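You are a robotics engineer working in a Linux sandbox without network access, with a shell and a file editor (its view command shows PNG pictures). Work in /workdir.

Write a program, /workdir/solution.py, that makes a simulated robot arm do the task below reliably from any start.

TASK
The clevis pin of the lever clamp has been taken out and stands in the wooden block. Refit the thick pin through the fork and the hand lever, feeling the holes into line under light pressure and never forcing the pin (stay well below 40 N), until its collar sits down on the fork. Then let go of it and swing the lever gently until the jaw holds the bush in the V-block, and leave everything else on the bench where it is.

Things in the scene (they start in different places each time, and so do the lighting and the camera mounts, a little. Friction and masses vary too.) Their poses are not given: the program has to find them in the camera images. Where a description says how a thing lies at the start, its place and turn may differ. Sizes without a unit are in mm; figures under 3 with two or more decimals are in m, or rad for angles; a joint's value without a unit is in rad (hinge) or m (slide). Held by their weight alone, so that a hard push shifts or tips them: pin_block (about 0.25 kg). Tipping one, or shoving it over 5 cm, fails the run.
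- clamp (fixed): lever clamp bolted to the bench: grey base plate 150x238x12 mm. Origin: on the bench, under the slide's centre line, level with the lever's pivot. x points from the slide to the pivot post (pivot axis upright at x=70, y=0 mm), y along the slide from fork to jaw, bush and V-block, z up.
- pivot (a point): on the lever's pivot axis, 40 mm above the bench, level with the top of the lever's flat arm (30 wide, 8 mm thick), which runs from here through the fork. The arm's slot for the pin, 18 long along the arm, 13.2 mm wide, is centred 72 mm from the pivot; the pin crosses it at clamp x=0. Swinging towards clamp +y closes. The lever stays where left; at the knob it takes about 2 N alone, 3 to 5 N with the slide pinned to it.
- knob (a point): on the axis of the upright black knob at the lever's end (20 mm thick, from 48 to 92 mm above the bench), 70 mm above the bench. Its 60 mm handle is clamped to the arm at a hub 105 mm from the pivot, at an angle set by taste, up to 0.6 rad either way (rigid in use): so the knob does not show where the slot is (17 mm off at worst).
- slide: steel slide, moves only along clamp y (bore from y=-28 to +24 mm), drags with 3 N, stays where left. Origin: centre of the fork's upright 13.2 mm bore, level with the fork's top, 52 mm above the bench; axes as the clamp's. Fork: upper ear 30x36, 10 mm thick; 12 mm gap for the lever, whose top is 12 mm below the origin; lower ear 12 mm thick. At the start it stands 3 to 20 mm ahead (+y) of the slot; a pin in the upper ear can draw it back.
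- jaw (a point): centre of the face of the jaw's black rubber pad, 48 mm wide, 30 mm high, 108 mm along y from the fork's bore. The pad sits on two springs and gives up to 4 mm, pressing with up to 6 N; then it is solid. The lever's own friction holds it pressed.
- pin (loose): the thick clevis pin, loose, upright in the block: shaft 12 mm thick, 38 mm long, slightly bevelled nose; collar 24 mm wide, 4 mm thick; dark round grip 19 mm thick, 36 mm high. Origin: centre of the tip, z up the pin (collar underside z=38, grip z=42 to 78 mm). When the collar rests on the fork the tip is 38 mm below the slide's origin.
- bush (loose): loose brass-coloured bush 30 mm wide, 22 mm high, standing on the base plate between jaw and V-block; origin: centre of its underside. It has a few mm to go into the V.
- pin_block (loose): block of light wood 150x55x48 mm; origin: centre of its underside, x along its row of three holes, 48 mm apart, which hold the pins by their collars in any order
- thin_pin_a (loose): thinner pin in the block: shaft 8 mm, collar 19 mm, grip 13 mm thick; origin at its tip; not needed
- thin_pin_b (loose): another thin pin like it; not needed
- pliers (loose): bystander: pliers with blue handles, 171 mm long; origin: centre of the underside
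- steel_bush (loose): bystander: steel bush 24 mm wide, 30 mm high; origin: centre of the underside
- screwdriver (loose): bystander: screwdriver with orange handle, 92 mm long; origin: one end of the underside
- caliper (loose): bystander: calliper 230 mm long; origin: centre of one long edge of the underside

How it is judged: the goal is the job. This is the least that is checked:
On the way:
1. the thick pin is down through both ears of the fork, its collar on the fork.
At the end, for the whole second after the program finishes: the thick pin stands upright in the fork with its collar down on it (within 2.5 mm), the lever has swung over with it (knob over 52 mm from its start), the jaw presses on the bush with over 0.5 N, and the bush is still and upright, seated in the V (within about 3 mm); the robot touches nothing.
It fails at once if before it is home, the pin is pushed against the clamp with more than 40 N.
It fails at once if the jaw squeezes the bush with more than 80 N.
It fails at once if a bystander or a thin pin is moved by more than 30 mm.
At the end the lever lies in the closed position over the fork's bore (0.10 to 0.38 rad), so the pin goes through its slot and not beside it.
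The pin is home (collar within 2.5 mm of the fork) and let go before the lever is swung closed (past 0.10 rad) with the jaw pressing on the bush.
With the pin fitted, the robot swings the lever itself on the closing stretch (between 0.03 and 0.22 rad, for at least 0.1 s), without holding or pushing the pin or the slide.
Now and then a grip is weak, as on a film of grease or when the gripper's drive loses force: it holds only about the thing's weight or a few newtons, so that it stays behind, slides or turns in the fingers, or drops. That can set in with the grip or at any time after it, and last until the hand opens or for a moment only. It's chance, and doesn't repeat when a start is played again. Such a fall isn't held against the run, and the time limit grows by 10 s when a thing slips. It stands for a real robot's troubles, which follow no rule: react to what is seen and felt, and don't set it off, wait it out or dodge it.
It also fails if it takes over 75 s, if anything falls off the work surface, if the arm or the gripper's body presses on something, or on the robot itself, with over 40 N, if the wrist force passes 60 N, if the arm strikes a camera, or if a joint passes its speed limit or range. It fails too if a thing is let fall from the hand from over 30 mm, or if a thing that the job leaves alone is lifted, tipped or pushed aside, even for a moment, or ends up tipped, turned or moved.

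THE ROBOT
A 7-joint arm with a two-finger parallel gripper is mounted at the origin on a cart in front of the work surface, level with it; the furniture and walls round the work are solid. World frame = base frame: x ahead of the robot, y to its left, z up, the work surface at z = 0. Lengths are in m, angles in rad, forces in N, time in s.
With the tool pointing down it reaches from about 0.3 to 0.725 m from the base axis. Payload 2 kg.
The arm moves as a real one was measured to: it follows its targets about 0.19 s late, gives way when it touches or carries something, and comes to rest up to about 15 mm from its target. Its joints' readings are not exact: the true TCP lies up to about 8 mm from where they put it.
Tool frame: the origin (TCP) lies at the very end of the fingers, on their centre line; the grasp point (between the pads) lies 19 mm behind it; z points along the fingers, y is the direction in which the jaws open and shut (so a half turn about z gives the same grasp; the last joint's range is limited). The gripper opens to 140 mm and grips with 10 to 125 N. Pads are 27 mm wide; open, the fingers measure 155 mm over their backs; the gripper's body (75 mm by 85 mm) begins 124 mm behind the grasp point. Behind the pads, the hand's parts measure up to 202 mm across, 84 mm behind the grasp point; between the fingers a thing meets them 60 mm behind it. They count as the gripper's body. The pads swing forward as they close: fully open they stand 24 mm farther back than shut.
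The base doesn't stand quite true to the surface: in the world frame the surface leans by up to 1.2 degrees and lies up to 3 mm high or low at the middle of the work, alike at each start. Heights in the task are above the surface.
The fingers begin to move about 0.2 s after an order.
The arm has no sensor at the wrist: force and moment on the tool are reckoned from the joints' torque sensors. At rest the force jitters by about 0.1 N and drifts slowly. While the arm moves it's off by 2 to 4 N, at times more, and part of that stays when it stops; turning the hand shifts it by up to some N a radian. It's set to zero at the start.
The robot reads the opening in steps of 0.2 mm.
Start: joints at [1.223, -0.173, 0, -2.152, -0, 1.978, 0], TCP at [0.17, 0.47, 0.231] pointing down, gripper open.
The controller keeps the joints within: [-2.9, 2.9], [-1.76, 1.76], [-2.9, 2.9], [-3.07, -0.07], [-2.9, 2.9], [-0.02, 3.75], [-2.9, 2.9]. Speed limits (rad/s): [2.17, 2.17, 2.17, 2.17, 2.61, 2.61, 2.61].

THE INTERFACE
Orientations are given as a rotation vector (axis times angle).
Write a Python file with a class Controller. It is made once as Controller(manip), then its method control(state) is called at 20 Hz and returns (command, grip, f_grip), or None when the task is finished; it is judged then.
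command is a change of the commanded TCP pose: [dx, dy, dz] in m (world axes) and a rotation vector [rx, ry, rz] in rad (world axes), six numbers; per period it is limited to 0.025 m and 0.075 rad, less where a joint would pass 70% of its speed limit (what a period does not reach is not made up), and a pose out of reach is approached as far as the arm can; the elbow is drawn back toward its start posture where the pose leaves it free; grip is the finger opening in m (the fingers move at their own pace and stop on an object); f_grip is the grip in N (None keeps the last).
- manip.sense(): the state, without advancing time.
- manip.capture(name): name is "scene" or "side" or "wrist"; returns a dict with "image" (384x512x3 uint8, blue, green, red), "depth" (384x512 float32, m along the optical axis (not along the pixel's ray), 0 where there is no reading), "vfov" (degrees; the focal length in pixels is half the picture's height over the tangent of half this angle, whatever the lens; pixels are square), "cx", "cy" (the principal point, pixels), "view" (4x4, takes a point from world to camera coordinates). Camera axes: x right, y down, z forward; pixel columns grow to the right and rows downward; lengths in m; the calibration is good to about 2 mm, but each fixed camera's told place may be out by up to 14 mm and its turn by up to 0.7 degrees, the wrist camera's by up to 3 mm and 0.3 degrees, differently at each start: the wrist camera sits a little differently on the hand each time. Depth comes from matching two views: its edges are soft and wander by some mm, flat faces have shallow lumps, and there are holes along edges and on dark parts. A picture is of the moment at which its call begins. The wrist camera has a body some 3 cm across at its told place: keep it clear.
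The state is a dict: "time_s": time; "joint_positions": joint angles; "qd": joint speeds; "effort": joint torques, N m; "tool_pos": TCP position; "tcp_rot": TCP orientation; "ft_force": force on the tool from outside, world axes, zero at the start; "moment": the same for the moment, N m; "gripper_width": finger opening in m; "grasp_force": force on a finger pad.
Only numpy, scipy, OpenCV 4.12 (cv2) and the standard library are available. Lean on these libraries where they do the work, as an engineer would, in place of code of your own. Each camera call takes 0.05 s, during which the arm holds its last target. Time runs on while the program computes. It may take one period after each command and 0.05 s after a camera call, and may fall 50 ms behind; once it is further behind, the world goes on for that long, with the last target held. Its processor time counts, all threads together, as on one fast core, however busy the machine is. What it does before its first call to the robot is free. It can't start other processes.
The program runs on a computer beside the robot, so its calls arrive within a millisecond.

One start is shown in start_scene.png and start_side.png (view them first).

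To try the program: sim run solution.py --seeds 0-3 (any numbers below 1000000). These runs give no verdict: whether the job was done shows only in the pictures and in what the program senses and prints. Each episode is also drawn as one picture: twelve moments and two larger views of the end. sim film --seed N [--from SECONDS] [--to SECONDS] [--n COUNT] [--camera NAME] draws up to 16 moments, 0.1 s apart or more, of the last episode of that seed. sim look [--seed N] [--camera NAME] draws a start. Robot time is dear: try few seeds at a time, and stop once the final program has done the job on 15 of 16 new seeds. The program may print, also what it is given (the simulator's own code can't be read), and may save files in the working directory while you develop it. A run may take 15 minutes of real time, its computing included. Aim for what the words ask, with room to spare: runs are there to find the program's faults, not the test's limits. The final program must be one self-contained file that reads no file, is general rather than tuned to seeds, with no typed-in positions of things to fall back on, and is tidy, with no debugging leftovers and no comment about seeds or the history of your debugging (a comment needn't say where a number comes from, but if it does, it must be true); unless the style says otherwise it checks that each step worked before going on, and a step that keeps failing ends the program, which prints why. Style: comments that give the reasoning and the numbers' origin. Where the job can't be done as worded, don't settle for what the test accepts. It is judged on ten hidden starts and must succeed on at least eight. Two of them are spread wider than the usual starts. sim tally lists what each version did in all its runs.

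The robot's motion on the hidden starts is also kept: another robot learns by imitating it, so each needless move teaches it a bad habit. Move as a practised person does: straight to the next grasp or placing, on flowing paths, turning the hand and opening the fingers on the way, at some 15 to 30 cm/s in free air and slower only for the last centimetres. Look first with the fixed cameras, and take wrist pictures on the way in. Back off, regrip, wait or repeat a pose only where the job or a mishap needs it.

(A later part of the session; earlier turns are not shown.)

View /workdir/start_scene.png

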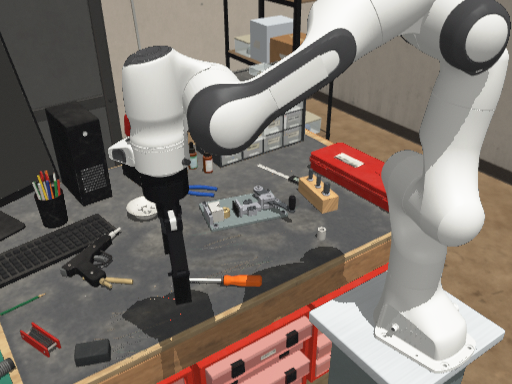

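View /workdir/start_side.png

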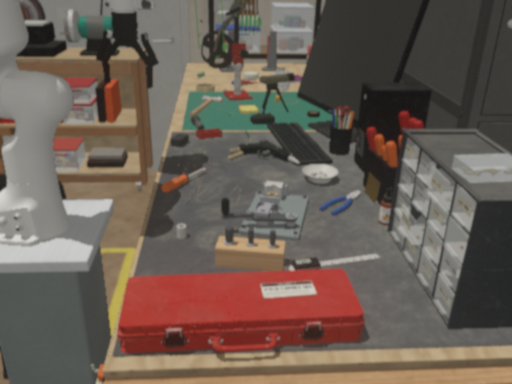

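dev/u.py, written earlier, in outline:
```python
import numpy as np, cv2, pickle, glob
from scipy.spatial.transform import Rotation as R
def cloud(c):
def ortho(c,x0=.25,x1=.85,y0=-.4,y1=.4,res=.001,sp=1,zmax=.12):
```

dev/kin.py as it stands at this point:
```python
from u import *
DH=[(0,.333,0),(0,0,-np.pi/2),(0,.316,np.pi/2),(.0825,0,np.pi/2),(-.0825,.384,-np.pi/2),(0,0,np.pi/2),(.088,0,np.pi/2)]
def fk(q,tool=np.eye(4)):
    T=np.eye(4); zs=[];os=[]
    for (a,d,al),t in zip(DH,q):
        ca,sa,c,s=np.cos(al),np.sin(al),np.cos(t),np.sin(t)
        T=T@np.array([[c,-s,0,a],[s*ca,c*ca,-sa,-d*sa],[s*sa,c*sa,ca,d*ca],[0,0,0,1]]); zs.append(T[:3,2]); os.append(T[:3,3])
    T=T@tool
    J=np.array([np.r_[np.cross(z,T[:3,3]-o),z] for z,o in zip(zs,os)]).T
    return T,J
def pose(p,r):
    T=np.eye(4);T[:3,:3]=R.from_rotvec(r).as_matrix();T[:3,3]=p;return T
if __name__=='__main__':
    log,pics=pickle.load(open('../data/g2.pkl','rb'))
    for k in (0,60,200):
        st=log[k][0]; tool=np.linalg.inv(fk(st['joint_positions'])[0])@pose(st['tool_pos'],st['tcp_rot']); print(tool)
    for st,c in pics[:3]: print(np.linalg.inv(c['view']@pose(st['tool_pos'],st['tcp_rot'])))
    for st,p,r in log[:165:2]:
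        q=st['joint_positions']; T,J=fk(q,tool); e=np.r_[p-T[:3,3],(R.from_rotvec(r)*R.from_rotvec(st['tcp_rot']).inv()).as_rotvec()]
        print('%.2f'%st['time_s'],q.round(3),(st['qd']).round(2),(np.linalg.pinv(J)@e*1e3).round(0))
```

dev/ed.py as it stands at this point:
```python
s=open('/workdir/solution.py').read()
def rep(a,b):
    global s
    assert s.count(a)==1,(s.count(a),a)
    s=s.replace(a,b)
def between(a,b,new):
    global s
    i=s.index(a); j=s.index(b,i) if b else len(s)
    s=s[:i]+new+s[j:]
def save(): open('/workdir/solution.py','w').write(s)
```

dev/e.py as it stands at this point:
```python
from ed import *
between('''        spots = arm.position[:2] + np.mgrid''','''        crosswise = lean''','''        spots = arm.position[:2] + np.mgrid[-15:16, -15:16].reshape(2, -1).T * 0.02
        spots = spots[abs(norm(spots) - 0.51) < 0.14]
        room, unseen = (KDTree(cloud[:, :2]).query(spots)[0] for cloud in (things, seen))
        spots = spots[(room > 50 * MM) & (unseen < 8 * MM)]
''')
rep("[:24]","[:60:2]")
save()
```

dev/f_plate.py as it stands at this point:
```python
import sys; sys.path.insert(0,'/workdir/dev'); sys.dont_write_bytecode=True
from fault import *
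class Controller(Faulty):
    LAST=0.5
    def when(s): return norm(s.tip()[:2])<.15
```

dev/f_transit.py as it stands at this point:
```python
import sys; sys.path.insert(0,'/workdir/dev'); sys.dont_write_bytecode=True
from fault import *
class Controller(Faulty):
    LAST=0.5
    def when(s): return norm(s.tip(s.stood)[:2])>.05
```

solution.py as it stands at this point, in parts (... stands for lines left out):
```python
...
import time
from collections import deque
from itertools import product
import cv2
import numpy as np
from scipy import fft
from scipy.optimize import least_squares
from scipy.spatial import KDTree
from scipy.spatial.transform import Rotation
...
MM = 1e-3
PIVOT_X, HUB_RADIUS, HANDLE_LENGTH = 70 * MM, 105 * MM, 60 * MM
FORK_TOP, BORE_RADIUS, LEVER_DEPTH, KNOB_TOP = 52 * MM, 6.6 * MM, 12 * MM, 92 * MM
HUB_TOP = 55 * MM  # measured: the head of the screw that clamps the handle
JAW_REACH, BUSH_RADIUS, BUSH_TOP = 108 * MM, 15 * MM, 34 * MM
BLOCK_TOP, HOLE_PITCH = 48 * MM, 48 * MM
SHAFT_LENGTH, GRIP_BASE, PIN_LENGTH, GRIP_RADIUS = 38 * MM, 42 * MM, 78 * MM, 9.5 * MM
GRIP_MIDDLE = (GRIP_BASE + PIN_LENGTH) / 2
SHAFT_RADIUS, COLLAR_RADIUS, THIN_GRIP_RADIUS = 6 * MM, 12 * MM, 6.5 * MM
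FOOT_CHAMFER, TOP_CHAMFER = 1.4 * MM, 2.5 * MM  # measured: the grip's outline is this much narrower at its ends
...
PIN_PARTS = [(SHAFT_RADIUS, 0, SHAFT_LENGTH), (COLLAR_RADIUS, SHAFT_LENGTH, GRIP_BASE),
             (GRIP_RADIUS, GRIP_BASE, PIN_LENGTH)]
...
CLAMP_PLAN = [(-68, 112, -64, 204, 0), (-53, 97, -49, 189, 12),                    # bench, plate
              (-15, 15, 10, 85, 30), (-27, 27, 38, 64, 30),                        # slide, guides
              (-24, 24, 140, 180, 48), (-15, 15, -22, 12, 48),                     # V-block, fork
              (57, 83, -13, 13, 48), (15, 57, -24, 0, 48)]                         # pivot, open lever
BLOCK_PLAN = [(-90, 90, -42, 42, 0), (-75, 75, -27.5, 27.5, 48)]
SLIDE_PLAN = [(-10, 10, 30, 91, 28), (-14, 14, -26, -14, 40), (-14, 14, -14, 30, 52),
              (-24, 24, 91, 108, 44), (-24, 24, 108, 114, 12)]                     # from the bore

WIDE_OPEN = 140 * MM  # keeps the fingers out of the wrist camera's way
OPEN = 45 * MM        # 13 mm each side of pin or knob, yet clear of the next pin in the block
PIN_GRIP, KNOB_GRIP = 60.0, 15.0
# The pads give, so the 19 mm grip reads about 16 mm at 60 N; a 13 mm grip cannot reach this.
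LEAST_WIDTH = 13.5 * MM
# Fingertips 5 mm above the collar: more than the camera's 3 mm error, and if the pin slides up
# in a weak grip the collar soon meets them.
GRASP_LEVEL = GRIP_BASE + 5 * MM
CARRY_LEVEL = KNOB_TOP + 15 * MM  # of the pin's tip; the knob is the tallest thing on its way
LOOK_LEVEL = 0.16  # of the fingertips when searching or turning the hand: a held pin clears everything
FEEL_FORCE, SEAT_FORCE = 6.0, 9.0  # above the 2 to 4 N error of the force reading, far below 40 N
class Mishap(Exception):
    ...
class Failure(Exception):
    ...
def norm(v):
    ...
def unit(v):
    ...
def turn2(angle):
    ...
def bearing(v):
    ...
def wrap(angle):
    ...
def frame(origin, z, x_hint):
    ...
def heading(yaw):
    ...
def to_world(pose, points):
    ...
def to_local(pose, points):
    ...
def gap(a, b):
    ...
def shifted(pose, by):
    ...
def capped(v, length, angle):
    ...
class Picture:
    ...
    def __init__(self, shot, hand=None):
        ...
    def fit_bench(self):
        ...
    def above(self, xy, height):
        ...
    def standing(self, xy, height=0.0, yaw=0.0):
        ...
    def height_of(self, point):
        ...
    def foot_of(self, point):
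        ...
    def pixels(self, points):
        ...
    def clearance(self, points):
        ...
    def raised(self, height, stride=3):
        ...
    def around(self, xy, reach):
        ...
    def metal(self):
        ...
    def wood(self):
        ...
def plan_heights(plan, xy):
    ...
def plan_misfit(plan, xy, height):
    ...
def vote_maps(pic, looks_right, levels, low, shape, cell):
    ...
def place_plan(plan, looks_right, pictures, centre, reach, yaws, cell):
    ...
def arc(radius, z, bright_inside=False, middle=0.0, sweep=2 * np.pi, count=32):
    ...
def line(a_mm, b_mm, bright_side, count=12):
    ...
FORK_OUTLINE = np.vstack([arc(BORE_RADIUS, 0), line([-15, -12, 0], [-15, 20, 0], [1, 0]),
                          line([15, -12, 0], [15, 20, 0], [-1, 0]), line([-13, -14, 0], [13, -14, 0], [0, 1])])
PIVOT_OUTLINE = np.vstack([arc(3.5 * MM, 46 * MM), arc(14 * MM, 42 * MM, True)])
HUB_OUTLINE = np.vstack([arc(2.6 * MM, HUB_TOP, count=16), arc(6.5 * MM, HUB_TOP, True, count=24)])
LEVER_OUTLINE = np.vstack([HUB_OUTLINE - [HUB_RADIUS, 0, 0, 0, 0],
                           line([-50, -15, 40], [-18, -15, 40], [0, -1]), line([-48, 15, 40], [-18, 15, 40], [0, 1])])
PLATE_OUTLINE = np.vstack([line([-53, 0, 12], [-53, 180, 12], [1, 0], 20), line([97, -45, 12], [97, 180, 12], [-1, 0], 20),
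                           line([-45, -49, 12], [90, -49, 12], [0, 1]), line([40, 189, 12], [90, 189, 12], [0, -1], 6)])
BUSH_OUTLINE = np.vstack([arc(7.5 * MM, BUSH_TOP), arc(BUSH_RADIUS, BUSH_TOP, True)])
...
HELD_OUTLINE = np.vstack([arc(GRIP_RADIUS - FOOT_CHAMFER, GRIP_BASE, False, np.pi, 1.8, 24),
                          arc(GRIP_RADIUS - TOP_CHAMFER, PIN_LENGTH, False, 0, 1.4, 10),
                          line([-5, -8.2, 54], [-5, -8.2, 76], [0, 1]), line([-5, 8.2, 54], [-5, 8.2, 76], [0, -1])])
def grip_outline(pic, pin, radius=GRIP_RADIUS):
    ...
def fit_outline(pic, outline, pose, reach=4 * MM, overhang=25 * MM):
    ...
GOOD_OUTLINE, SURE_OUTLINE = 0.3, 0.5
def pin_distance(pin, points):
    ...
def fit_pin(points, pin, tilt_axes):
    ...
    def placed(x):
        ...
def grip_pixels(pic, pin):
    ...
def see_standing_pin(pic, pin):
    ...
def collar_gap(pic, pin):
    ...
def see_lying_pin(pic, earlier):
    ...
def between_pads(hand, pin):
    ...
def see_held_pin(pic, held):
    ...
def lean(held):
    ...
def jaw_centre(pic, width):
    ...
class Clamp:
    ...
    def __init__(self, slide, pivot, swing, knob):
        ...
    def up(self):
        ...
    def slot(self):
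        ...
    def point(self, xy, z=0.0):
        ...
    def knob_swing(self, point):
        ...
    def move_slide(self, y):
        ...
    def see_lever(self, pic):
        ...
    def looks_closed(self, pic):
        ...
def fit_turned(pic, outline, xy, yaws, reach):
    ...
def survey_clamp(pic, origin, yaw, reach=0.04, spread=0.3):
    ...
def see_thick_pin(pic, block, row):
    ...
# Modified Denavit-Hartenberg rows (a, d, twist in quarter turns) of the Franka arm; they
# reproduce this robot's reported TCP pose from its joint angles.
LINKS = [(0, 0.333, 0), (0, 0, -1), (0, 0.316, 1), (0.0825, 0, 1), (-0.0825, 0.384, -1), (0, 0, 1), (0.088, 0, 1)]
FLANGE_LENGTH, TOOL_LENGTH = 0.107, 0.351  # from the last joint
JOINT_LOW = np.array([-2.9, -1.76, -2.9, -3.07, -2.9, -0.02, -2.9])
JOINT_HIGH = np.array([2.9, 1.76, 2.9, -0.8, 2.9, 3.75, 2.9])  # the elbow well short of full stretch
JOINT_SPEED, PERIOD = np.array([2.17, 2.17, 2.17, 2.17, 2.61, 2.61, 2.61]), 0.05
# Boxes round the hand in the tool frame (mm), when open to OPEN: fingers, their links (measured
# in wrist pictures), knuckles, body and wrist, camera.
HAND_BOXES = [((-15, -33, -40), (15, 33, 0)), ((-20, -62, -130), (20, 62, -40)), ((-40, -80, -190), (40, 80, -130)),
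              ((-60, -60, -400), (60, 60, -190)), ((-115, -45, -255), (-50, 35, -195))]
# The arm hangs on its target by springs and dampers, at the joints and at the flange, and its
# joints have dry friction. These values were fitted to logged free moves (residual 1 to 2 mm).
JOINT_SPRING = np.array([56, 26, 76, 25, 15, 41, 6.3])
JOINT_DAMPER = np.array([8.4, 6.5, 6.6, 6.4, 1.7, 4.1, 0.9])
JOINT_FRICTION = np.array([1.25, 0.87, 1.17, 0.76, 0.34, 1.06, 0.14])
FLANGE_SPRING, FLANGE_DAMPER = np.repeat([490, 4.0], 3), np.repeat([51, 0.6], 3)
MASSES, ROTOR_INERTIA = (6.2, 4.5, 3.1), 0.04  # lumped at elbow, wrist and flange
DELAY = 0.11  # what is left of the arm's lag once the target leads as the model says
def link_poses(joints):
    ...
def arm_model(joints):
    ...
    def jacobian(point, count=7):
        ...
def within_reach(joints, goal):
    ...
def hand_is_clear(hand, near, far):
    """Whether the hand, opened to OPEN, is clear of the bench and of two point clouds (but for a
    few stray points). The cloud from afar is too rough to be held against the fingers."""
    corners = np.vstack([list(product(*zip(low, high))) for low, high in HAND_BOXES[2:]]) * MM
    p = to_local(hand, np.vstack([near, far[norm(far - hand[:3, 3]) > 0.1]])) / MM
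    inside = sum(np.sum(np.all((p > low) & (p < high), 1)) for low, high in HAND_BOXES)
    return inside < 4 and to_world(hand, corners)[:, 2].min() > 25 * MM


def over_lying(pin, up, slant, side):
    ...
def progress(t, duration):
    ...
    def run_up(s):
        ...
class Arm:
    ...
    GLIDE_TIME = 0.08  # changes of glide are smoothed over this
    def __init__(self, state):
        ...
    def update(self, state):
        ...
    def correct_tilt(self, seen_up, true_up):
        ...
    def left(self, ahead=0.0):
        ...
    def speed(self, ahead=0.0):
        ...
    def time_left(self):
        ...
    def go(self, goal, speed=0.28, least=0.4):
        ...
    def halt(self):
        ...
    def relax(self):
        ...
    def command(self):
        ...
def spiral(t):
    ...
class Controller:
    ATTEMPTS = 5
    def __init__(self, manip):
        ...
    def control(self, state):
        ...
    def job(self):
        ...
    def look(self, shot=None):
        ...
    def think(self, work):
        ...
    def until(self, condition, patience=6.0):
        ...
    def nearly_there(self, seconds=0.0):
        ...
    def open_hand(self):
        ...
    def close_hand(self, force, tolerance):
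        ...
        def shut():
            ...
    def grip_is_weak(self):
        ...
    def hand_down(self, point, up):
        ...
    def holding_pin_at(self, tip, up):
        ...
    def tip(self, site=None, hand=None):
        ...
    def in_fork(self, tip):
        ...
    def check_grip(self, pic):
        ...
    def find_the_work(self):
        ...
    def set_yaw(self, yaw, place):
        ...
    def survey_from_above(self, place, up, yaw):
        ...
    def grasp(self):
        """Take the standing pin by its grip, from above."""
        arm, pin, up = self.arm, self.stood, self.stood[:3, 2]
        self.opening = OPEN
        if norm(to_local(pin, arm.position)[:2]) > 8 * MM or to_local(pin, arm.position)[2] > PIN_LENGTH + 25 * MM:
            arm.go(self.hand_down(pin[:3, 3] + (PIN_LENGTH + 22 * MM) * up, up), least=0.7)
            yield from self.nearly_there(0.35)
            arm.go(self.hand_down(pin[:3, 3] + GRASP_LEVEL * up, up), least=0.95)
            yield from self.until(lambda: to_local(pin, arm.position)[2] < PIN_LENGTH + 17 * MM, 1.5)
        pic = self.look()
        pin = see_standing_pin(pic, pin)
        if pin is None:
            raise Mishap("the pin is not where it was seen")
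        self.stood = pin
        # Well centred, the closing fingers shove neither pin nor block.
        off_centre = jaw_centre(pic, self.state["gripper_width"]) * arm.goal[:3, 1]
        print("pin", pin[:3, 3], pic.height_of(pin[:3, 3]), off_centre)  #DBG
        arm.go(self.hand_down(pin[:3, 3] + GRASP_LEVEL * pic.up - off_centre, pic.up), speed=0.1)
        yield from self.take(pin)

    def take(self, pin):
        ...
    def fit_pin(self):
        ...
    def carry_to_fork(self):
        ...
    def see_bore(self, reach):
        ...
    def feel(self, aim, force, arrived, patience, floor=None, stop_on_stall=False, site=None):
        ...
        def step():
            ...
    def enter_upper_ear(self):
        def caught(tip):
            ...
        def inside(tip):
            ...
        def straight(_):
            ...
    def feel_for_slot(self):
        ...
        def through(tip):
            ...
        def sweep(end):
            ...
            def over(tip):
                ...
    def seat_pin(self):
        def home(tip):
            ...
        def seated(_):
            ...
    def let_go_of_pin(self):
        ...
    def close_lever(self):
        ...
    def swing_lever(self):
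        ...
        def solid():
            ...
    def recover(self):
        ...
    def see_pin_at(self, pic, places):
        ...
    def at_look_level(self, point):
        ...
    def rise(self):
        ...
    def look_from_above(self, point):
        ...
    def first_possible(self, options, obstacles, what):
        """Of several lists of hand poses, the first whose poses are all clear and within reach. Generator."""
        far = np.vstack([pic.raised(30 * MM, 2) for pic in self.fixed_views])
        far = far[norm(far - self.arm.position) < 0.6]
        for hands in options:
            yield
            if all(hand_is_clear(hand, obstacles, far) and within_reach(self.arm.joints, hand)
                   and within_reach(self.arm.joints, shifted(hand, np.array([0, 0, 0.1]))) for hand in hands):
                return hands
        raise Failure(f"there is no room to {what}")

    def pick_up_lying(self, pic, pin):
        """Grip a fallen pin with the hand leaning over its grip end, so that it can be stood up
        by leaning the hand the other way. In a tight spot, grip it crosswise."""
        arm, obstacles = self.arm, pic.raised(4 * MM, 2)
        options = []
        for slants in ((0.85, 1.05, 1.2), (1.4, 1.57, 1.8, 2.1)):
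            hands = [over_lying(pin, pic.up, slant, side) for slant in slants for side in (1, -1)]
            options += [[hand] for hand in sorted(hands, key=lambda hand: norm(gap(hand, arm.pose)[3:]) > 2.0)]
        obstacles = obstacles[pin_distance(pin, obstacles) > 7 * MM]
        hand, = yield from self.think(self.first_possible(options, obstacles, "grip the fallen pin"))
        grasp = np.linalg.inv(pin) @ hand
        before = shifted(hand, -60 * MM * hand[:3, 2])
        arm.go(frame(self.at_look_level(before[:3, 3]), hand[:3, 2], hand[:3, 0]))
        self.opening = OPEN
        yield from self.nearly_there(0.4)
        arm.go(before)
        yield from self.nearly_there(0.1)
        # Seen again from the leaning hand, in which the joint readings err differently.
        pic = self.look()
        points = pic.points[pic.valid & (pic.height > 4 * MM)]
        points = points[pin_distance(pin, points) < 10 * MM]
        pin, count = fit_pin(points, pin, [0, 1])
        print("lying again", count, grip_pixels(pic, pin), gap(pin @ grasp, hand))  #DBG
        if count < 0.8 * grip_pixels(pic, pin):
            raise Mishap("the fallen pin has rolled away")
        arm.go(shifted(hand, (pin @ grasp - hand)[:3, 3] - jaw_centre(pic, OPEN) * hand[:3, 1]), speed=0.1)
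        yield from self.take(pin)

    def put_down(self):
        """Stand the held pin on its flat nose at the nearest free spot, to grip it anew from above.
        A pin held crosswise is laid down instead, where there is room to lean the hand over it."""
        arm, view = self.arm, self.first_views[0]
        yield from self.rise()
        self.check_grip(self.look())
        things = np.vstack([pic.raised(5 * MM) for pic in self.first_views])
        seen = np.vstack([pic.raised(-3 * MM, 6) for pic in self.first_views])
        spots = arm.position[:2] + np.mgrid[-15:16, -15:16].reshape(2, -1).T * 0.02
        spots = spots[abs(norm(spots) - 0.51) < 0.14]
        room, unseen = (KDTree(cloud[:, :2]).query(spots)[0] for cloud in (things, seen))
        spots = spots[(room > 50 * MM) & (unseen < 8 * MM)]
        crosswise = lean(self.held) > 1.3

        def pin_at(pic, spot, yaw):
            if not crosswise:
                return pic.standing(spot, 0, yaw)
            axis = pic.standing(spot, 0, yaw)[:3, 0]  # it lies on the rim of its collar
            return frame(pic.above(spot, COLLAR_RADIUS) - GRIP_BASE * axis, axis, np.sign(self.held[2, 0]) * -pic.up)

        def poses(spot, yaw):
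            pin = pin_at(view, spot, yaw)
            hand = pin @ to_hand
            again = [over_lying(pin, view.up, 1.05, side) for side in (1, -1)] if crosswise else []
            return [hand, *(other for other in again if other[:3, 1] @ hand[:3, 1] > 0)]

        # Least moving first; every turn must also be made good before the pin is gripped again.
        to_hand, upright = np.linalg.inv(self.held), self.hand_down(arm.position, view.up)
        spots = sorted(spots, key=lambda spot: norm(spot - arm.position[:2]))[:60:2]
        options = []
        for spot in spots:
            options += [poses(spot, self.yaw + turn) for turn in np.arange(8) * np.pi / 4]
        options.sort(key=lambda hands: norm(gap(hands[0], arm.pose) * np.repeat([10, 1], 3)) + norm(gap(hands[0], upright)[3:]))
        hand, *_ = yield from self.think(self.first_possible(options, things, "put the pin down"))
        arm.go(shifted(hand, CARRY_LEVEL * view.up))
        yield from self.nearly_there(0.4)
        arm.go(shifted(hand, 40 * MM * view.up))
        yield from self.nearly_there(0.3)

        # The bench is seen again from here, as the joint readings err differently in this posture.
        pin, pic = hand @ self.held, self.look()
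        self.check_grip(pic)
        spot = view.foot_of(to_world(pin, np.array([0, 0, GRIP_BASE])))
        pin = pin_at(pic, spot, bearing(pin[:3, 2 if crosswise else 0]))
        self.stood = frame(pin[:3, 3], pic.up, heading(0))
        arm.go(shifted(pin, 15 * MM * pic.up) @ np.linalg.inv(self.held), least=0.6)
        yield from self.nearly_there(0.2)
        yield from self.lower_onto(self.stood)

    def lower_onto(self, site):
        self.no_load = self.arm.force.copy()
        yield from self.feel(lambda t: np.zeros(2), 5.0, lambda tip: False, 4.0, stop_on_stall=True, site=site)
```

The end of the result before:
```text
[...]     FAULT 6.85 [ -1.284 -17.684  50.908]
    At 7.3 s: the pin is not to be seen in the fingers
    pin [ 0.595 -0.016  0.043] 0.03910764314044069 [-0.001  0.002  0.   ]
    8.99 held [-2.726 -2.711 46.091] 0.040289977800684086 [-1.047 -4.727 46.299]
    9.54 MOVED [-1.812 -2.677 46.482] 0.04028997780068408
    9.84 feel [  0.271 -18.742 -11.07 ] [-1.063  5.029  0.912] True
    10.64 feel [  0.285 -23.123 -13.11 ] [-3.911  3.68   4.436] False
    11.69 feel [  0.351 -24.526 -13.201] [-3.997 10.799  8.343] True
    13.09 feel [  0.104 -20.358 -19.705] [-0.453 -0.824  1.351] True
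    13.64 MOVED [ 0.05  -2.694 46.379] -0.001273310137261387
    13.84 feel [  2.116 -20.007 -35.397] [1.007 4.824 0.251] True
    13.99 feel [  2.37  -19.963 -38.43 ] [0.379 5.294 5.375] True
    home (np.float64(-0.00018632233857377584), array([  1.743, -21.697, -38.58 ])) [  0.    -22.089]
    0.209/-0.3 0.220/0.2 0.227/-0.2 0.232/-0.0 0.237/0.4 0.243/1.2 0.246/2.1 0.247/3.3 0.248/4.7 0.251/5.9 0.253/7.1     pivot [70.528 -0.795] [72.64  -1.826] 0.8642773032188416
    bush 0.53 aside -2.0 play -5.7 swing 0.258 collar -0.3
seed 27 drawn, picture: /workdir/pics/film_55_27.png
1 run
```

```bash
cd /workdir/dev; cat > t22.py <<'E'
from u import *
import sys,io,contextlib; sys.path.insert(0,'..')
import solution
from solution import *
from kin import pose
def run(g):
    try:
        while True: next(g)
    except StopIteration as e: return e.value
ims=[]
for k in('ecc0','555f'):
  S,P=load(k); st,a=S[-1]
  fx=[Picture(p[2]) for p in P[:2]]; fv=[Picture(p[2],pose(p[1]['tool_pos'],p[1]['tcp_rot'])) for p in P[2:4]]
  pic=Picture(P[-1][2],pose(P[-1][1]['tool_pos'],P[-1][1]['tcp_rot'])); ims.append(pic.image)
  with contextlib.redirect_stdout(io.StringIO()): pin=run(see_lying_pin(pic,fv))
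  ob=pic.raised(4*MM,2); ob=ob[pin_distance(pin,ob)>7*MM]; far=np.vstack([p.raised(30*MM,2) for p in fx])
  for sl in (.85,1.05,1.2,1.4,1.57,1.8,2.1):
    for side in(1,-1):
      h=over_lying(pin,pic.up,sl,side); p=to_local(h,ob)/MM; q=to_local(h,far[norm(far-h[:3,3])>.1])/MM
      ins=np.all((p > HAND_BOXES[0][0]) & (p < HAND_BOXES[0][1]), 1)
      print(sl,side,[int(np.sum(np.all((p > lo) & (p < hi), 1))) for lo,hi in HAND_BOXES],[int(np.sum(np.all((q > lo) & (q < hi), 1))) for lo,hi in HAND_BOXES],within_reach(st['joint_positions'],h),within_reach(st['joint_positions'],shifted(h,np.array([0,0,.1]))), abs(p[ins,1]).min().round() if ins.any() else '')
cv2.imwrite('../pics/a.png',np.hstack(ims))
E
python t22.py
```

```text
0.85 1 [4, 0, 0, 0, 0] [0, 0, 0, 20, 0] False False 30.0
0.85 -1 [4, 0, 0, 0, 0] [0, 0, 0, 20, 0] False False 30.0
1.05 1 [8, 0, 0, 0, 0] [0, 0, 0, 0, 0] False False 29.0
1.05 -1 [8, 0, 0, 0, 0] [0, 0, 0, 0, 0] False False 29.0
1.2 1 [11, 0, 0, 0, 0] [0, 0, 0, 0, 0] True True 29.0
1.2 -1 [11, 0, 0, 0, 0] [0, 0, 0, 0, 0] True True 29.0
1.4 1 [17, 0, 0, 0, 0] [0, 0, 0, 1, 1] True True 28.0
1.4 -1 [17, 0, 0, 0, 0] [0, 0, 0, 1, 0] True True 28.0
1.57 1 [19, 0, 0, 0, 0] [0, 0, 0, 1, 0] True True 28.0
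1.57 -1 [19, 0, 0, 0, 0] [0, 0, 0, 1, 0] True True 28.0
1.8 1 [20, 0, 0, 0, 0] [0, 0, 0, 1, 0] True True 28.0
1.8 -1 [20, 0, 0, 0, 0] [0, 0, 0, 1, 0] True True 28.0
2.1 1 [18, 0, 0, 0, 0] [0, 0, 0, 0, 0] True True 28.0
2.1 -1 [18, 0, 0, 0, 0] [0, 0, 0, 0, 1] True True 28.0
0.85 1 [66, 501, 0, 0, 0] [0, 0, 0, 0, 0] False False 17.0
0.85 -1 [66, 501, 0, 0, 0] [0, 0, 0, 0, 0] False False 17.0
1.05 1 [70, 457, 0, 0, 0] [0, 0, 0, 1, 0] True True 18.0
1.05 -1 [70, 457, 0, 0, 0] [0, 0, 0, 1, 0] False False 18.0
1.2 1 [71, 472, 0, 0, 0] [0, 0, 0, 1, 1] True True 18.0
1.2 -1 [71, 472, 0, 0, 0] [0, 0, 0, 1, 0] False False 18.0
1.4 1 [57, 445, 0, 0, 0] [0, 0, 0, 1, 0] True True 19.0
1.4 -1 [57, 445, 0, 0, 0] [0, 0, 0, 1, 0] False False 19.0
1.57 1 [53, 500, 0, 0, 0] [0, 0, 0, 2, 0] True True 21.0
1.57 -1 [53, 500, 0, 0, 0] [0, 0, 0, 2, 0] False False 21.0
1.8 1 [63, 479, 0, 0, 0] [0, 0, 0, 2, 0] True True 21.0
1.8 -1 [63, 479, 0, 0, 0] [0, 0, 0, 2, 1] False False 21.0
2.1 1 [83, 347, 0, 0, 0] [0, 2, 0, 0, 0] True True 22.0
2.1 -1 [83, 347, 0, 0, 0] [0, 2, 0, 0, 1] False False 22.0
```

```bash
cd /workdir/dev; cat > e.py <<'E'
from ed import *
rep('''# Boxes round the hand in the tool frame (mm), when open to OPEN:''','''# Boxes round the hand in the tool frame (mm), when open to NARROW:''')
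rep("((-15, -33, -40), (15, 33, 0)), ((-20, -62, -130), (20, 62, -40))","((-15, -26, -40), (15, 26, 0)), ((-20, -56, -130), (20, 56, -40))")
rep("opened to OPEN, is clear","opened to NARROW, is clear")
rep('''PIN_GRIP, KNOB_GRIP =''','''NARROW = 32 * MM      # for a fallen pin among other things: 4 mm each side of the collar
PIN_GRIP, KNOB_GRIP =''')
rep('''        self.opening = OPEN
        yield from self.nearly_there(0.4)''','''        self.opening = NARROW
        yield from self.nearly_there(0.4)''')
rep("jaw_centre(pic, OPEN)","jaw_centre(pic, NARROW)")
rep('''        """Of several lists of hand poses, the first whose poses are all clear and within reach. Generator."""''','''        """Of several lists of hand poses, the first whose poses are all clear and can be reached
        from above. Generator."""''')
between('''    def put_down(self):''','''        self.stood = frame(pin[:3, 3], pic.up''','''    def put_down(self):
        """Stand the held pin on its flat nose at a free spot nearby, to grip it anew from above.
        If the hand cannot lean that far, lay it down where there is room for a better grip."""
        arm, view = self.arm, self.first_views[0]
        yield from self.rise()
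        self.check_grip(self.look())
        things = np.vstack([pic.raised(5 * MM) for pic in self.first_views])
        seen = np.vstack([pic.raised(-3 * MM, 6) for pic in self.first_views])
        spots = arm.position[:2] + np.mgrid[-15:16, -15:16].reshape(2, -1).T * 0.02
        spots = spots[abs(norm(spots) - 0.51) < 0.14]
        room, unseen = (KDTree(cloud[:, :2]).query(spots)[0] for cloud in (things, seen))
        spots = sorted(spots[(room > 50 * MM) & (unseen < 8 * MM)], key=lambda spot: norm(spot - arm.position[:2]))
        to_hand, upright = np.linalg.inv(self.held), self.hand_down(arm.position, view.up)

        def pin_at(pic, spot, yaw, lying):
            if not lying:
                return pic.standing(spot, 0, yaw)
            axis = pic.standing(spot, 0, yaw)[:3, 0]  # on the rim of its collar, the hand above it
            return frame(pic.above(spot, COLLAR_RADIUS) - GRIP_BASE * axis, axis, -np.sign(self.held[2, 0]) * pic.up)

        def poses(spot, yaw, lying):
            """The hand that puts it there, and for a lying pin the hand that would take it up again."""
            pin = pin_at(view, spot, yaw, lying)
            again = [over_lying(pin, view.up, 0.85, side) for side in (1, -1)] if lying else []
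            return [pin @ to_hand, *(hand for hand in again if hand[:3, 1] @ (pin @ to_hand)[:3, 1] > 0)]

        def effort(hands):
            """Every turn counts twice, as it must be made good before the pin is fitted."""
            return norm(gap(hands[0], arm.pose) * np.repeat([10, 1], 3)) + norm(gap(hands[0], upright)[3:])

        options = []
        for lying, sensible in ((False, lean(self.held) < 1.15), (True, lean(self.held) > 0.95)):
            if sensible:
                options += sorted((poses(spot, self.yaw + turn * np.pi / 4, lying)
                                   for spot in spots[:60:2] for turn in range(8)), key=effort)
        hand, *again = yield from self.think(self.first_possible(options, things, "put the pin down"))
        arm.go(shifted(hand, CARRY_LEVEL * view.up))
        yield from self.nearly_there(0.4)
        arm.go(shifted(hand, 40 * MM * view.up))
        yield from self.nearly_there(0.3)

        # The bench is seen again from here, as the joint readings err differently in this posture.
        pin, pic = hand @ self.held, self.look()
        self.check_grip(pic)
        spot = view.foot_of(to_world(pin, np.array([0, 0, GRIP_BASE])))
        pin = pin_at(pic, spot, bearing(pin[:3, 2 if again else 0]), lying=bool(again))
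''')
save()
E
python e.py; cd ..;  (sim run dev/f_plate.py --seeds 24,28 > o1 & sim run dev/f_transit.py --seeds 26,29 > o2 ; wait); cat o1 o2 | grep -v '^        '
```

```text
seed 24: ran (47.29 s, 0.09 s of it while the program computed)
  peaks (forces smoothed over 0.04 s; joint_speed as a share of its limit): {'wrist_N': 12.22, 'joint_speed': 0.67}
  printed:
    /workdir/data/run_229639_6b7d.pkl
    coarse 0.5143652 [0.582 0.026] -0.021592653589795674 0.9064551 [ 0.478 -0.134] -0.2288656676045765
    survey 1.04 0.55 0.90 0.88 0.75 [ 0.591 -0.001] yaw 0.001 rough -0.283 swing -0.288 [0.07  0.003] 175
    clamp [ 0.591 -0.005  0.056] [ 0.    -0.018] [-0.093 -0.026] [ 0.014  0.002 -0.   ]
    hole 0.41 0.96 [0.002 0.002]
    hole 1.03 0.50 [-0.     0.001]
    hole 0.62 1.10 [0.004 0.001]
    pin [ 0.478 -0.152  0.015] 0.00992736995996948 [ 0.    -0.001  0.   ]
    5.10 held [ 0.886  1.596 46.459] 0.00048727045818516894 [-0.537  0.928 46.543]
    FAULT 6.2 [ -90.09  -119.804   53.374]
    At 6.6 s: the pin is not to be seen in the fingers
    lying 782 645 147.42406420840348 [ 0.578 -0.151  0.019] [ 0.831  0.551 -0.079]
    lying 782 499 148.7029842976437 [ 0.571 -0.156  0.02 ] [ 0.832  0.551 -0.073]
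    lying 782 392 150.09849600914433 [ 0.644 -0.104  0.019] [-0.779 -0.626 -0.043]
    lying 782 330 149.6556449248099 [ 0.658 -0.093  0.018] [-0.769 -0.637 -0.055]
    lying 724 610 164.50254280388083 [ 0.577 -0.151  0.019] [ 0.835  0.544 -0.083]
    lying 724 515 166.73309368233083 [ 0.572 -0.155  0.02 ] [ 0.826  0.558 -0.083]
    lying 724 375 176.49728627172635 [ 0.645 -0.107  0.018] [-0.808 -0.587 -0.05 ]
    lying 724 319 174.47514037235987 [ 0.657 -0.094  0.019] [-0.777 -0.626 -0.069]
    lying again 960 260.19509801881117 [ 0.001 -0.002  0.002 -0.004  0.008  0.011]
    13.45 held [-51.975   0.327  20.151] 0.9360310036605881 [-53.071  -0.477  19.93 ]
    17.94 feel [ 0.075  0.324 -1.054] [-0.561  0.181  3.089] False
    lying 736 647 160.23199569991718 [0.423 0.041 0.02 ] [ 0.997  0.01  -0.079]
    lying 736 608 161.58455827739837 [0.42  0.042 0.02 ] [ 0.997 -0.002 -0.078]
    lying 736 363 180.72855610959587 [0.503 0.042 0.02 ] [-0.997  0.052 -0.062]
    lying 736 291 175.40717541676662 [0.521 0.044 0.021] [-0.994 -0.057 -0.089]
    lying again 944 271.127995586251 [-0.004 -0.002 -0.     0.001  0.005  0.007]
    23.94 held [-44.097   0.692  40.308] 0.7711592800431397 [-44.      1.046  40.07 ]
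    29.99 feel [ 2.832  0.076 -0.711] [-1.919  1.154  3.045] False
    pin [0.479 0.035 0.005] -4.591100761650758e-05 [ 0.    -0.001  0.   ]
    34.94 held [-0.407  1.624 47.059] 0.0017177560632275811 [-0.848  0.795 46.964]
    36.04 bore 0.00 [590.668  -4.521  56.028] [-43.012  14.339  52.888]
    36.59 bore 0.65 [588.396  -3.771  55.867] [-1.558  0.51  37.554]
    36.79 bore 0.66 [588.451  -3.437  55.985] [-0.164 -0.645 19.448]
    38.24 feel [ 0.47   0.59  -6.095] [-0.358 -0.794  2.132] True
    38.89 feel [  0.369 -15.002  -8.813] [1.094 4.146 2.635] True
    40.24 feel [  0.519 -18.328 -18.168] [0.311 0.455 1.989] True
    41.04 feel [  0.745 -18.051 -35.594] [ 0.711 -0.156 -0.214] True
    41.14 feel [  0.989 -17.94  -38.623] [-0.978  0.38   5.921] True
    home (np.float64(-0.00020551511717849247), array([  1.253, -17.766, -38.587])) [  0.    -17.297]
    0.203/-0.8 0.217/-0.8 0.230/-0.4 0.240/-0.1 0.245/0.4 0.250/0.8 0.256/1.0 0.264/1.1 0.273/1.3 0.283/2.3 0.290/2.7 0.292/3.7 0.293/4.3 0.295/5.1 0.298/5.5 0.300/6.7 0.302/7.5     pivot [70.228  3.586] [70.305  3.725] 0.0
    bush 0.59 aside -2.2 play -3.8 swing 0.275 collar -0.1
seed 28: ran (54.79 s, 0.14 s of it while the program computed)
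  peaks (forces smoothed over 0.04 s; joint_speed as a share of its limit): {'wrist_N': 14.09, 'joint_speed': 0.55}
  printed:
    /workdir/data/run_229638_5715.pkl
    coarse 0.50042206 [0.493 0.21 ] -0.28159265358979546 0.87493837 [ 0.63  -0.142] -0.08038840479193829
    survey 1.07 0.58 0.82 0.82 0.72 [0.504 0.192] yaw -0.282 rough -0.150 swing -0.157 [0.07  0.003] 200
    clamp [0.504 0.189 0.055] [ 0.    -0.008] [-0.096 -0.02 ] [ 0.01   0.012 -0.   ]
    hole 0.41 1.00 [0.001 0.004]
    hole 0.88 0.39 [-0.  0.]
    hole 0.43 0.95 [0.003 0.001]
    pin [ 0.63  -0.155  0.012] 0.010191502497110308 [-0. -0.  0.]
    5.75 held [ 2.162  0.376 45.753] -0.002289282890832064 [ 0.484  0.3   46.198]
    FAULT 7.55 [  87.041 -117.244   51.919]
    At 8.0 s: the pin is not to be seen in the fingers
    lying 824 438 156.56229614501203 [0.425 0.027 0.019] [ 0.836  0.546 -0.051]
    lying 824 425 154.1468170913404 [0.411 0.017 0.021] [ 0.815  0.57  -0.103]
    lying 824 674 146.55054340238453 [0.489 0.076 0.018] [-0.773 -0.632 -0.064]
    lying 824 638 147.50178025461184 [0.492 0.078 0.018] [-0.773 -0.631 -0.058]
    lying 763 343 166.99236113809928 [0.423 0.022 0.021] [ 0.761  0.64  -0.107]
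    lying 763 351 168.3868936927056 [0.41  0.013 0.021] [ 0.785  0.608 -0.119]
    lying 763 611 174.2951384033592 [0.489 0.075 0.018] [-0.781 -0.622 -0.058]
    lying 763 611 174.42945630899 [0.49  0.075 0.018] [-0.78  -0.623 -0.056]
    lying again 1023 281.68069546094586 [ 0.002  0.007  0.     0.003 -0.004  0.012]
    16.65 held [-55.081   0.353  19.735] 0.9338303503996144 [-53.703   1.12   19.181]
    22.19 feel [ 0.439 -0.029 -0.153] [-2.345  0.814  5.169] False
    lying 704 580 153.81158635723602 [0.424 0.082 0.019] [ 0.567 -0.82  -0.081]
    lying 704 553 155.12989075733998 [0.421 0.086 0.019] [ 0.568 -0.819 -0.08 ]
    lying 704 348 170.7703043365972 [0.468 0.016 0.019] [-0.519  0.852 -0.067]
    lying 704 310 165.93861103292417 [ 0.477 -0.002  0.02 ] [-0.506  0.856 -0.107]
    lying again 872 278.1145509824092 [-0.007 -0.    -0.001  0.001  0.001 -0.   ]
    29.54 held [-42.158  -0.71   40.822] 0.7504999494682201 [-42.565  -0.56   40.717]
    35.54 feel [ 2.292 -0.331  0.048] [-2.939  1.222  3.352] False
    pin [0.449 0.03  0.004] 0.0001087923420177438 [ 0.  0. -0.]
    40.44 held [-0.63   0.37  47.097] 0.0020062181727026705 [-1.209 -0.122 47.058]
    41.79 bore 0.77 [502.118 189.185  55.176] [ -0.906 -45.398  51.939]
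    42.29 bore 0.79 [502.1   189.643  55.332] [-0.141 -0.586 39.501]
    42.54 bore 0.66 [501.957 189.914  55.43 ] [-0.236 -0.954 20.288]
    43.74 feel [-0.27   0.788 -0.364] [-1.904 -0.797  4.626] False
    43.84 feel [ 0.07   0.736 -2.21 ] [-1.191 -0.44   2.915] True
    44.04 feel [ 0.405  0.611 -6.43 ] [-0.053  0.027  1.275] True
    44.49 feel [ 0.476 -3.858 -9.055] [0.995 4.382 0.255] True
    45.29 feel [  0.618  -6.312 -12.322] [0.972 2.495 4.83 ] False
    46.69 feel [  0.738 -12.205 -15.681] [0.442 7.856 5.25 ] True
    47.49 feel [ -0.321 -11.71  -18.571] [2.146 0.179 2.722] True
    48.49 feel [  0.007 -11.725 -35.647] [1.096 4.686 2.28 ] True
    48.79 feel [  0.042 -11.68  -38.131] [-0.568  5.051  4.498] True
    home (np.float64(0.00013271220435778774), array([  0.422, -10.551, -38.076])) [  0.   -10.04]
    0.210/-0.4 0.222/0.2 0.231/0.7 0.238/1.0 0.245/1.1 0.254/1.7 0.263/1.7 0.272/1.7 0.276/2.2 0.277/2.5 0.278/3.7 0.282/4.9 0.285/6.6 0.288/8.1 0.290/8.9     pivot [70.236  3.34 ] [70.379  3.58 ] 0.0
    bush 0.62 aside -1.5 play -3.7 swing 0.271 collar 0.1
seed 24 drawn, picture: /workdir/pics/film_59_24.png
seed 28 drawn, picture: /workdir/pics/film_59_28.png
2 run
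seed 26: ran (50.01 s, 0.31 s of it while the program computed)
  peaks (forces smoothed over 0.04 s; joint_speed as a share of its limit): {'wrist_N': 12.84, 'joint_speed': 0.66}
  printed:
    /workdir/data/run_229639_c1f3.pkl
    coarse 0.49970946 [0.578 0.071] 0.14620645102419985 0.75278866 [ 0.574 -0.206] -0.01185741560142184
    survey 1.12 0.43 0.50 0.44 0.51 [0.587 0.051] yaw 0.107 rough -0.299 swing -0.293 [0.07 0.01] 218
    clamp [0.589 0.045 0.057] [ 0.    -0.012] [-0.092 -0.038] [ 0.023  0.007 -0.   ]
    hole 0.34 0.60 [0.    0.004]
    hole 0.33 0.48 [-0.001  0.004]
    hole 0.70 0.77 [ 0.003 -0.005]
    hole 0.32 0.61 [-0.     0.004]
    hole 0.35 0.61 [-0.004 -0.005]
    hole 0.51 0.46 [ 0.001 -0.003]
    pin [ 0.628 -0.215  0.015] 0.009734939759306725 [-0.     0.001  0.   ]
    5.60 held [ 0.156 -0.066 45.123] 0.001736381354792576 [-0.948 -1.246 45.652]
    FAULT 6.8 [   8.895 -207.792   54.142]
    At 7.4 s: the pin is not to be seen in the fingers
    lying 785 663 184.87513236245186 [ 0.604 -0.064  0.01 ] [-0.166  0.958  0.236]
    lying 785 660 184.59140151060953 [ 0.604 -0.066  0.01 ] [-0.166  0.957  0.238]
    lying 785 364 159.64116833538196 [0.587 0.02  0.041] [ 0.157 -0.892 -0.424]
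    lying 785 374 164.76281612874595 [0.585 0.032 0.046] [ 0.189 -0.88  -0.435]
    lying 770 646 180.74176844161585 [ 0.604 -0.065  0.01 ] [-0.172  0.956  0.237]
    lying 770 649 180.76940472092912 [ 0.604 -0.065  0.01 ] [-0.171  0.957  0.236]
    lying 770 365 164.30603734016344 [0.588 0.014 0.037] [ 0.15  -0.913 -0.378]
    lying 770 358 167.99954266590555 [0.585 0.03  0.044] [ 0.185 -0.887 -0.422]
    lying again 1075 283.1836312731299 [-0.003  0.005  0.     0.011  0.005 -0.013]
    14.55 held [-42.398  -0.614  15.71 ] 0.9280025094139274 [-52.68   -1.756  19.674]
    15.30 MOVED [-53.341  -0.61   20.611] 0.9266589914955549
    18.02 MOVED [-49.078  -0.283  28.473] 0.8983726760673206
    20.18 feel [ 0.112  0.22  -1.782] [-0.071 -0.259  5.483] False
    lying 699 583 152.31725246588798 [ 0.473 -0.12   0.021] [ 0.924  0.375 -0.08 ]
    lying 699 540 154.13562130433803 [ 0.469 -0.122  0.021] [ 0.923  0.377 -0.08 ]
    lying 699 354 173.6306321640259 [ 0.547 -0.091  0.021] [-0.945 -0.323 -0.057]
    lying 699 312 168.15284440599652 [ 0.562 -0.085  0.022] [-0.917 -0.385 -0.101]
    lying again 1030 283.45608134689166 [ 0.001 -0.003 -0.001  0.003 -0.007  0.005]
    26.12 held [-49.593  -0.827  28.967] 0.8646587852590372 [-49.854  -0.863  28.653]
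    32.06 feel [1.8   0.252 0.212] [0.096 1.11  3.91 ] False
    pin [ 0.432 -0.22   0.007] -0.00024118754031741393 [-0.     0.001  0.   ]
    36.91 held [ 0.983 -0.137 46.832] -0.0007691531420678175 [-0.286 -1.974 46.902]
    38.81 bore 0.45 [590.161  39.614  57.617] [-28.129 -37.817  50.722]
    39.31 bore 0.59 [587.564  43.657  57.417] [-1.511  4.98  38.716]
    39.66 bore 0.69 [587.112  44.002  57.494] [ 0.704 -1.876 16.009]
    40.96 feel [ 0.867 -0.44  -6.087] [ 0.881 -0.112  2.023] True
    41.41 feel [ 0.797 -8.553 -8.432] [1.121 4.445 2.241] True
    41.96 MOVED [-0.12  -0.098 46.678] 0.021024468373446632
    42.26 feel [  0.074 -12.159 -12.413] [-1.145  1.962  5.337] False
    42.91 feel [ -0.282 -15.592 -17.999] [-0.609  3.241  2.959] True
    43.91 feel [ -0.042 -15.091 -36.04 ] [-1.216  2.352  1.833] True
    44.06 feel [  0.133 -15.033 -38.078] [-1.896  1.749  4.257] True
    home (np.float64(-0.00015538470969014145), array([  1.186, -14.31 , -38.261])) [  0.    -14.036]
    0.211/1.0 0.221/1.4 0.228/1.4 0.232/1.2 0.238/0.6 0.245/0.9 0.251/1.5 0.253/2.7 0.254/4.1 0.256/4.9 0.258/6.4 0.259/7.8     pivot [70.388  7.157] [70.083  4.735] 0.8600894212722778
    bush 0.49 aside -4.9 play -3.1 swing 0.257 collar -0.1
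seed 29: ran (46.1 s, 0.3 s of it while the program computed)
  peaks (forces smoothed over 0.04 s; joint_speed as a share of its limit): {'wrist_N': 11.57, 'joint_speed': 0.7}
  printed:
    /workdir/data/run_229640_dbca.pkl
    coarse 0.45368803 [0.544 0.045] -0.13176892528018883 0.81729424 [ 0.534 -0.19 ] -0.12012445120999167
    survey 1.11 0.47 0.51 0.54 0.59 [0.548 0.048] yaw -0.159 rough -0.264 swing -0.266 [0.068 0.011] 207
    clamp [0.55  0.039 0.06 ] [ 0.    -0.009] [-0.076 -0.063] [ 0.022  0.007 -0.   ]
    hole 0.43 0.73 [ 0.005 -0.002]
    hole 0.57 0.63 [ 0.001 -0.002]
    hole 0.40 0.61 [0.004 0.002]
    hole 0.35 0.74 [ 0.004 -0.   ]
    hole 0.70 0.46 [-0. -0.]
    hole 0.44 0.74 [ 0.001 -0.003]
    pin [ 0.536 -0.191  0.018] 0.009508644794734252 [-0.001  0.001  0.   ]
    5.35 held [ 1.341 -1.029 46.238] 0.0028178133961106713 [-0.023 -2.097 46.26 ]
    FAULT 6.55 [  19.539 -174.677   53.671]
    At 7.0 s: the pin is not to be seen in the fingers
    lying 792 637 172.07401217955655 [ 0.544 -0.087  0.022] [ 0.01   0.997 -0.074]
    lying 792 559 172.4485587345796 [ 0.544 -0.093  0.023] [ 0.004  0.998 -0.071]
    lying 792 377 166.10783454330755 [0.542 0.001 0.023] [ 0.084 -0.995 -0.046]
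    lying 792 363 166.0690523163694 [0.542 0.013 0.024] [ 0.034 -0.994 -0.108]
    lying 448 228 146.32862867279974 [ 0.471 -0.165  0.076] [ 0.708 -0.092 -0.7  ]
    lying 448 201 146.99373762854654 [ 0.488 -0.171  0.094] [ 0.308  0.016 -0.951]
    lying 448 234 174.62298860891664 [ 0.542 -0.166  0.001] [-0.692 -0.068  0.719]
    lying 448 217 173.54967217524606 [ 0.531 -0.165 -0.014] [-0.419 -0.091  0.903]
    lying 173 97 201.597453188811 [ 0.49  -0.167  0.038] [ 0.048 -0.449  0.892]
    lying 173 54 207.86998128680665 [ 0.491 -0.177  0.018] [0.017 0.021 1.   ]
    lying 173 128 156.0341196167234 [ 0.49  -0.195  0.108] [ 0.003  0.279 -0.96 ]
    lying 173 94 168.54350488817022 [ 0.494 -0.208  0.128] [-0.013  0.342 -0.94 ]
    lying 106 140 181.05161181770993 [ 0.469 -0.163 -0.012] [ 0.166 -0.117  0.979]
    lying 106 163 174.6165556092846 [ 0.478 -0.168 -0.022] [ 0.025 -0.034  0.999]
    lying 106 144 135.63693442529953 [ 0.481 -0.164  0.077] [-0.05  -0.092 -0.994]
    lying 106 185 146.06365399624616 [ 0.48  -0.17   0.094] [-0.018  0.01  -1.   ]
    lying again 1076 280.00343362004577 [-0.001  0.003 -0.     0.007 -0.002 -0.02 ]
    13.58 held [-47.593  -1.072   5.063] 0.9842133348594139 [-55.945  -3.209   6.096]
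    14.43 MOVED [-55.737  -1.362   6.833] 0.9842133348594139
    17.73 MOVED [-56.793  -1.369   6.98 ] 0.9842133348594139
    18.68 feel [ 0.487  0.617 -1.426] [-1.535 -0.039  3.346] False
    lying 710 611 153.31398614183462 [ 0.485 -0.106  0.023] [ 0.903  0.423 -0.079]
    lying 710 546 155.14624509376122 [ 0.481 -0.109  0.024] [ 0.895  0.438 -0.084]
    lying 710 346 174.28955435590456 [ 0.557 -0.071  0.023] [-0.88  -0.472 -0.06 ]
    lying 710 318 168.64297672814294 [ 0.572 -0.062  0.024] [-0.878 -0.468 -0.098]
    lying again 1040 285.80597524595566 [ 0.002 -0.002 -0.001 -0.002  0.004 -0.001]
    24.28 held [-49.439  -1.334  28.182] 0.8708863491124302 [-49.934  -2.44   27.835]
    30.15 feel [ 2.319  0.206 -1.155] [-2.36   2.453  3.537] False
    pin [ 0.566 -0.091  0.007] -0.00031849811252446247 [-0.001  0.001  0.   ]
    35.00 held [ 0.789 -1.19  47.118] -0.0005307489857820847 [-0.407 -2.347 46.889]
    36.15 bore 0.39 [544.957  45.052  60.52 ] [ 13.238 -43.82   51.   ]
    36.65 bore 0.57 [544.938  41.806  60.112] [ 2.38  -3.809 37.45 ]
    36.90 bore 0.67 [544.93   41.6    59.966] [ 0.61  2.35 21.48]
    38.20 feel [ 0.812  0.659 -5.897] [1.759 0.348 0.496] True
    38.60 feel [ 1.16  -9.01  -9.651] [ 0.962  2.535 -1.35 ] True
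    39.35 feel [  0.876 -12.167 -18.165] [ 1.304  1.692 -0.873] True
    40.00 feel [  1.016 -11.75  -36.29 ] [ 1.051  3.042 -0.675] True
    40.25 feel [  1.124 -11.612 -38.918] [-0.433  3.532  4.167] True
    home (np.float64(-0.0005026942389105976), array([  1.251, -11.096, -38.904])) [  0.    -12.768]
    0.200/2.6 0.212/2.8 0.223/2.8 0.230/2.5 0.236/3.4 0.242/3.7 0.247/5.1 0.255/5.9 0.261/7.7 0.264/9.2 0.265/9.5 0.266/10.4     pivot [63.764  6.998] [69.018  5.682] 0.2517111301422119
    bush 0.64 aside -2.7 play -7.0 swing 0.257 collar -0.5
seed 26 drawn, picture: /workdir/pics/film_57_26.png
seed 29 drawn, picture: /workdir/pics/film_57_29.png
2 run
```

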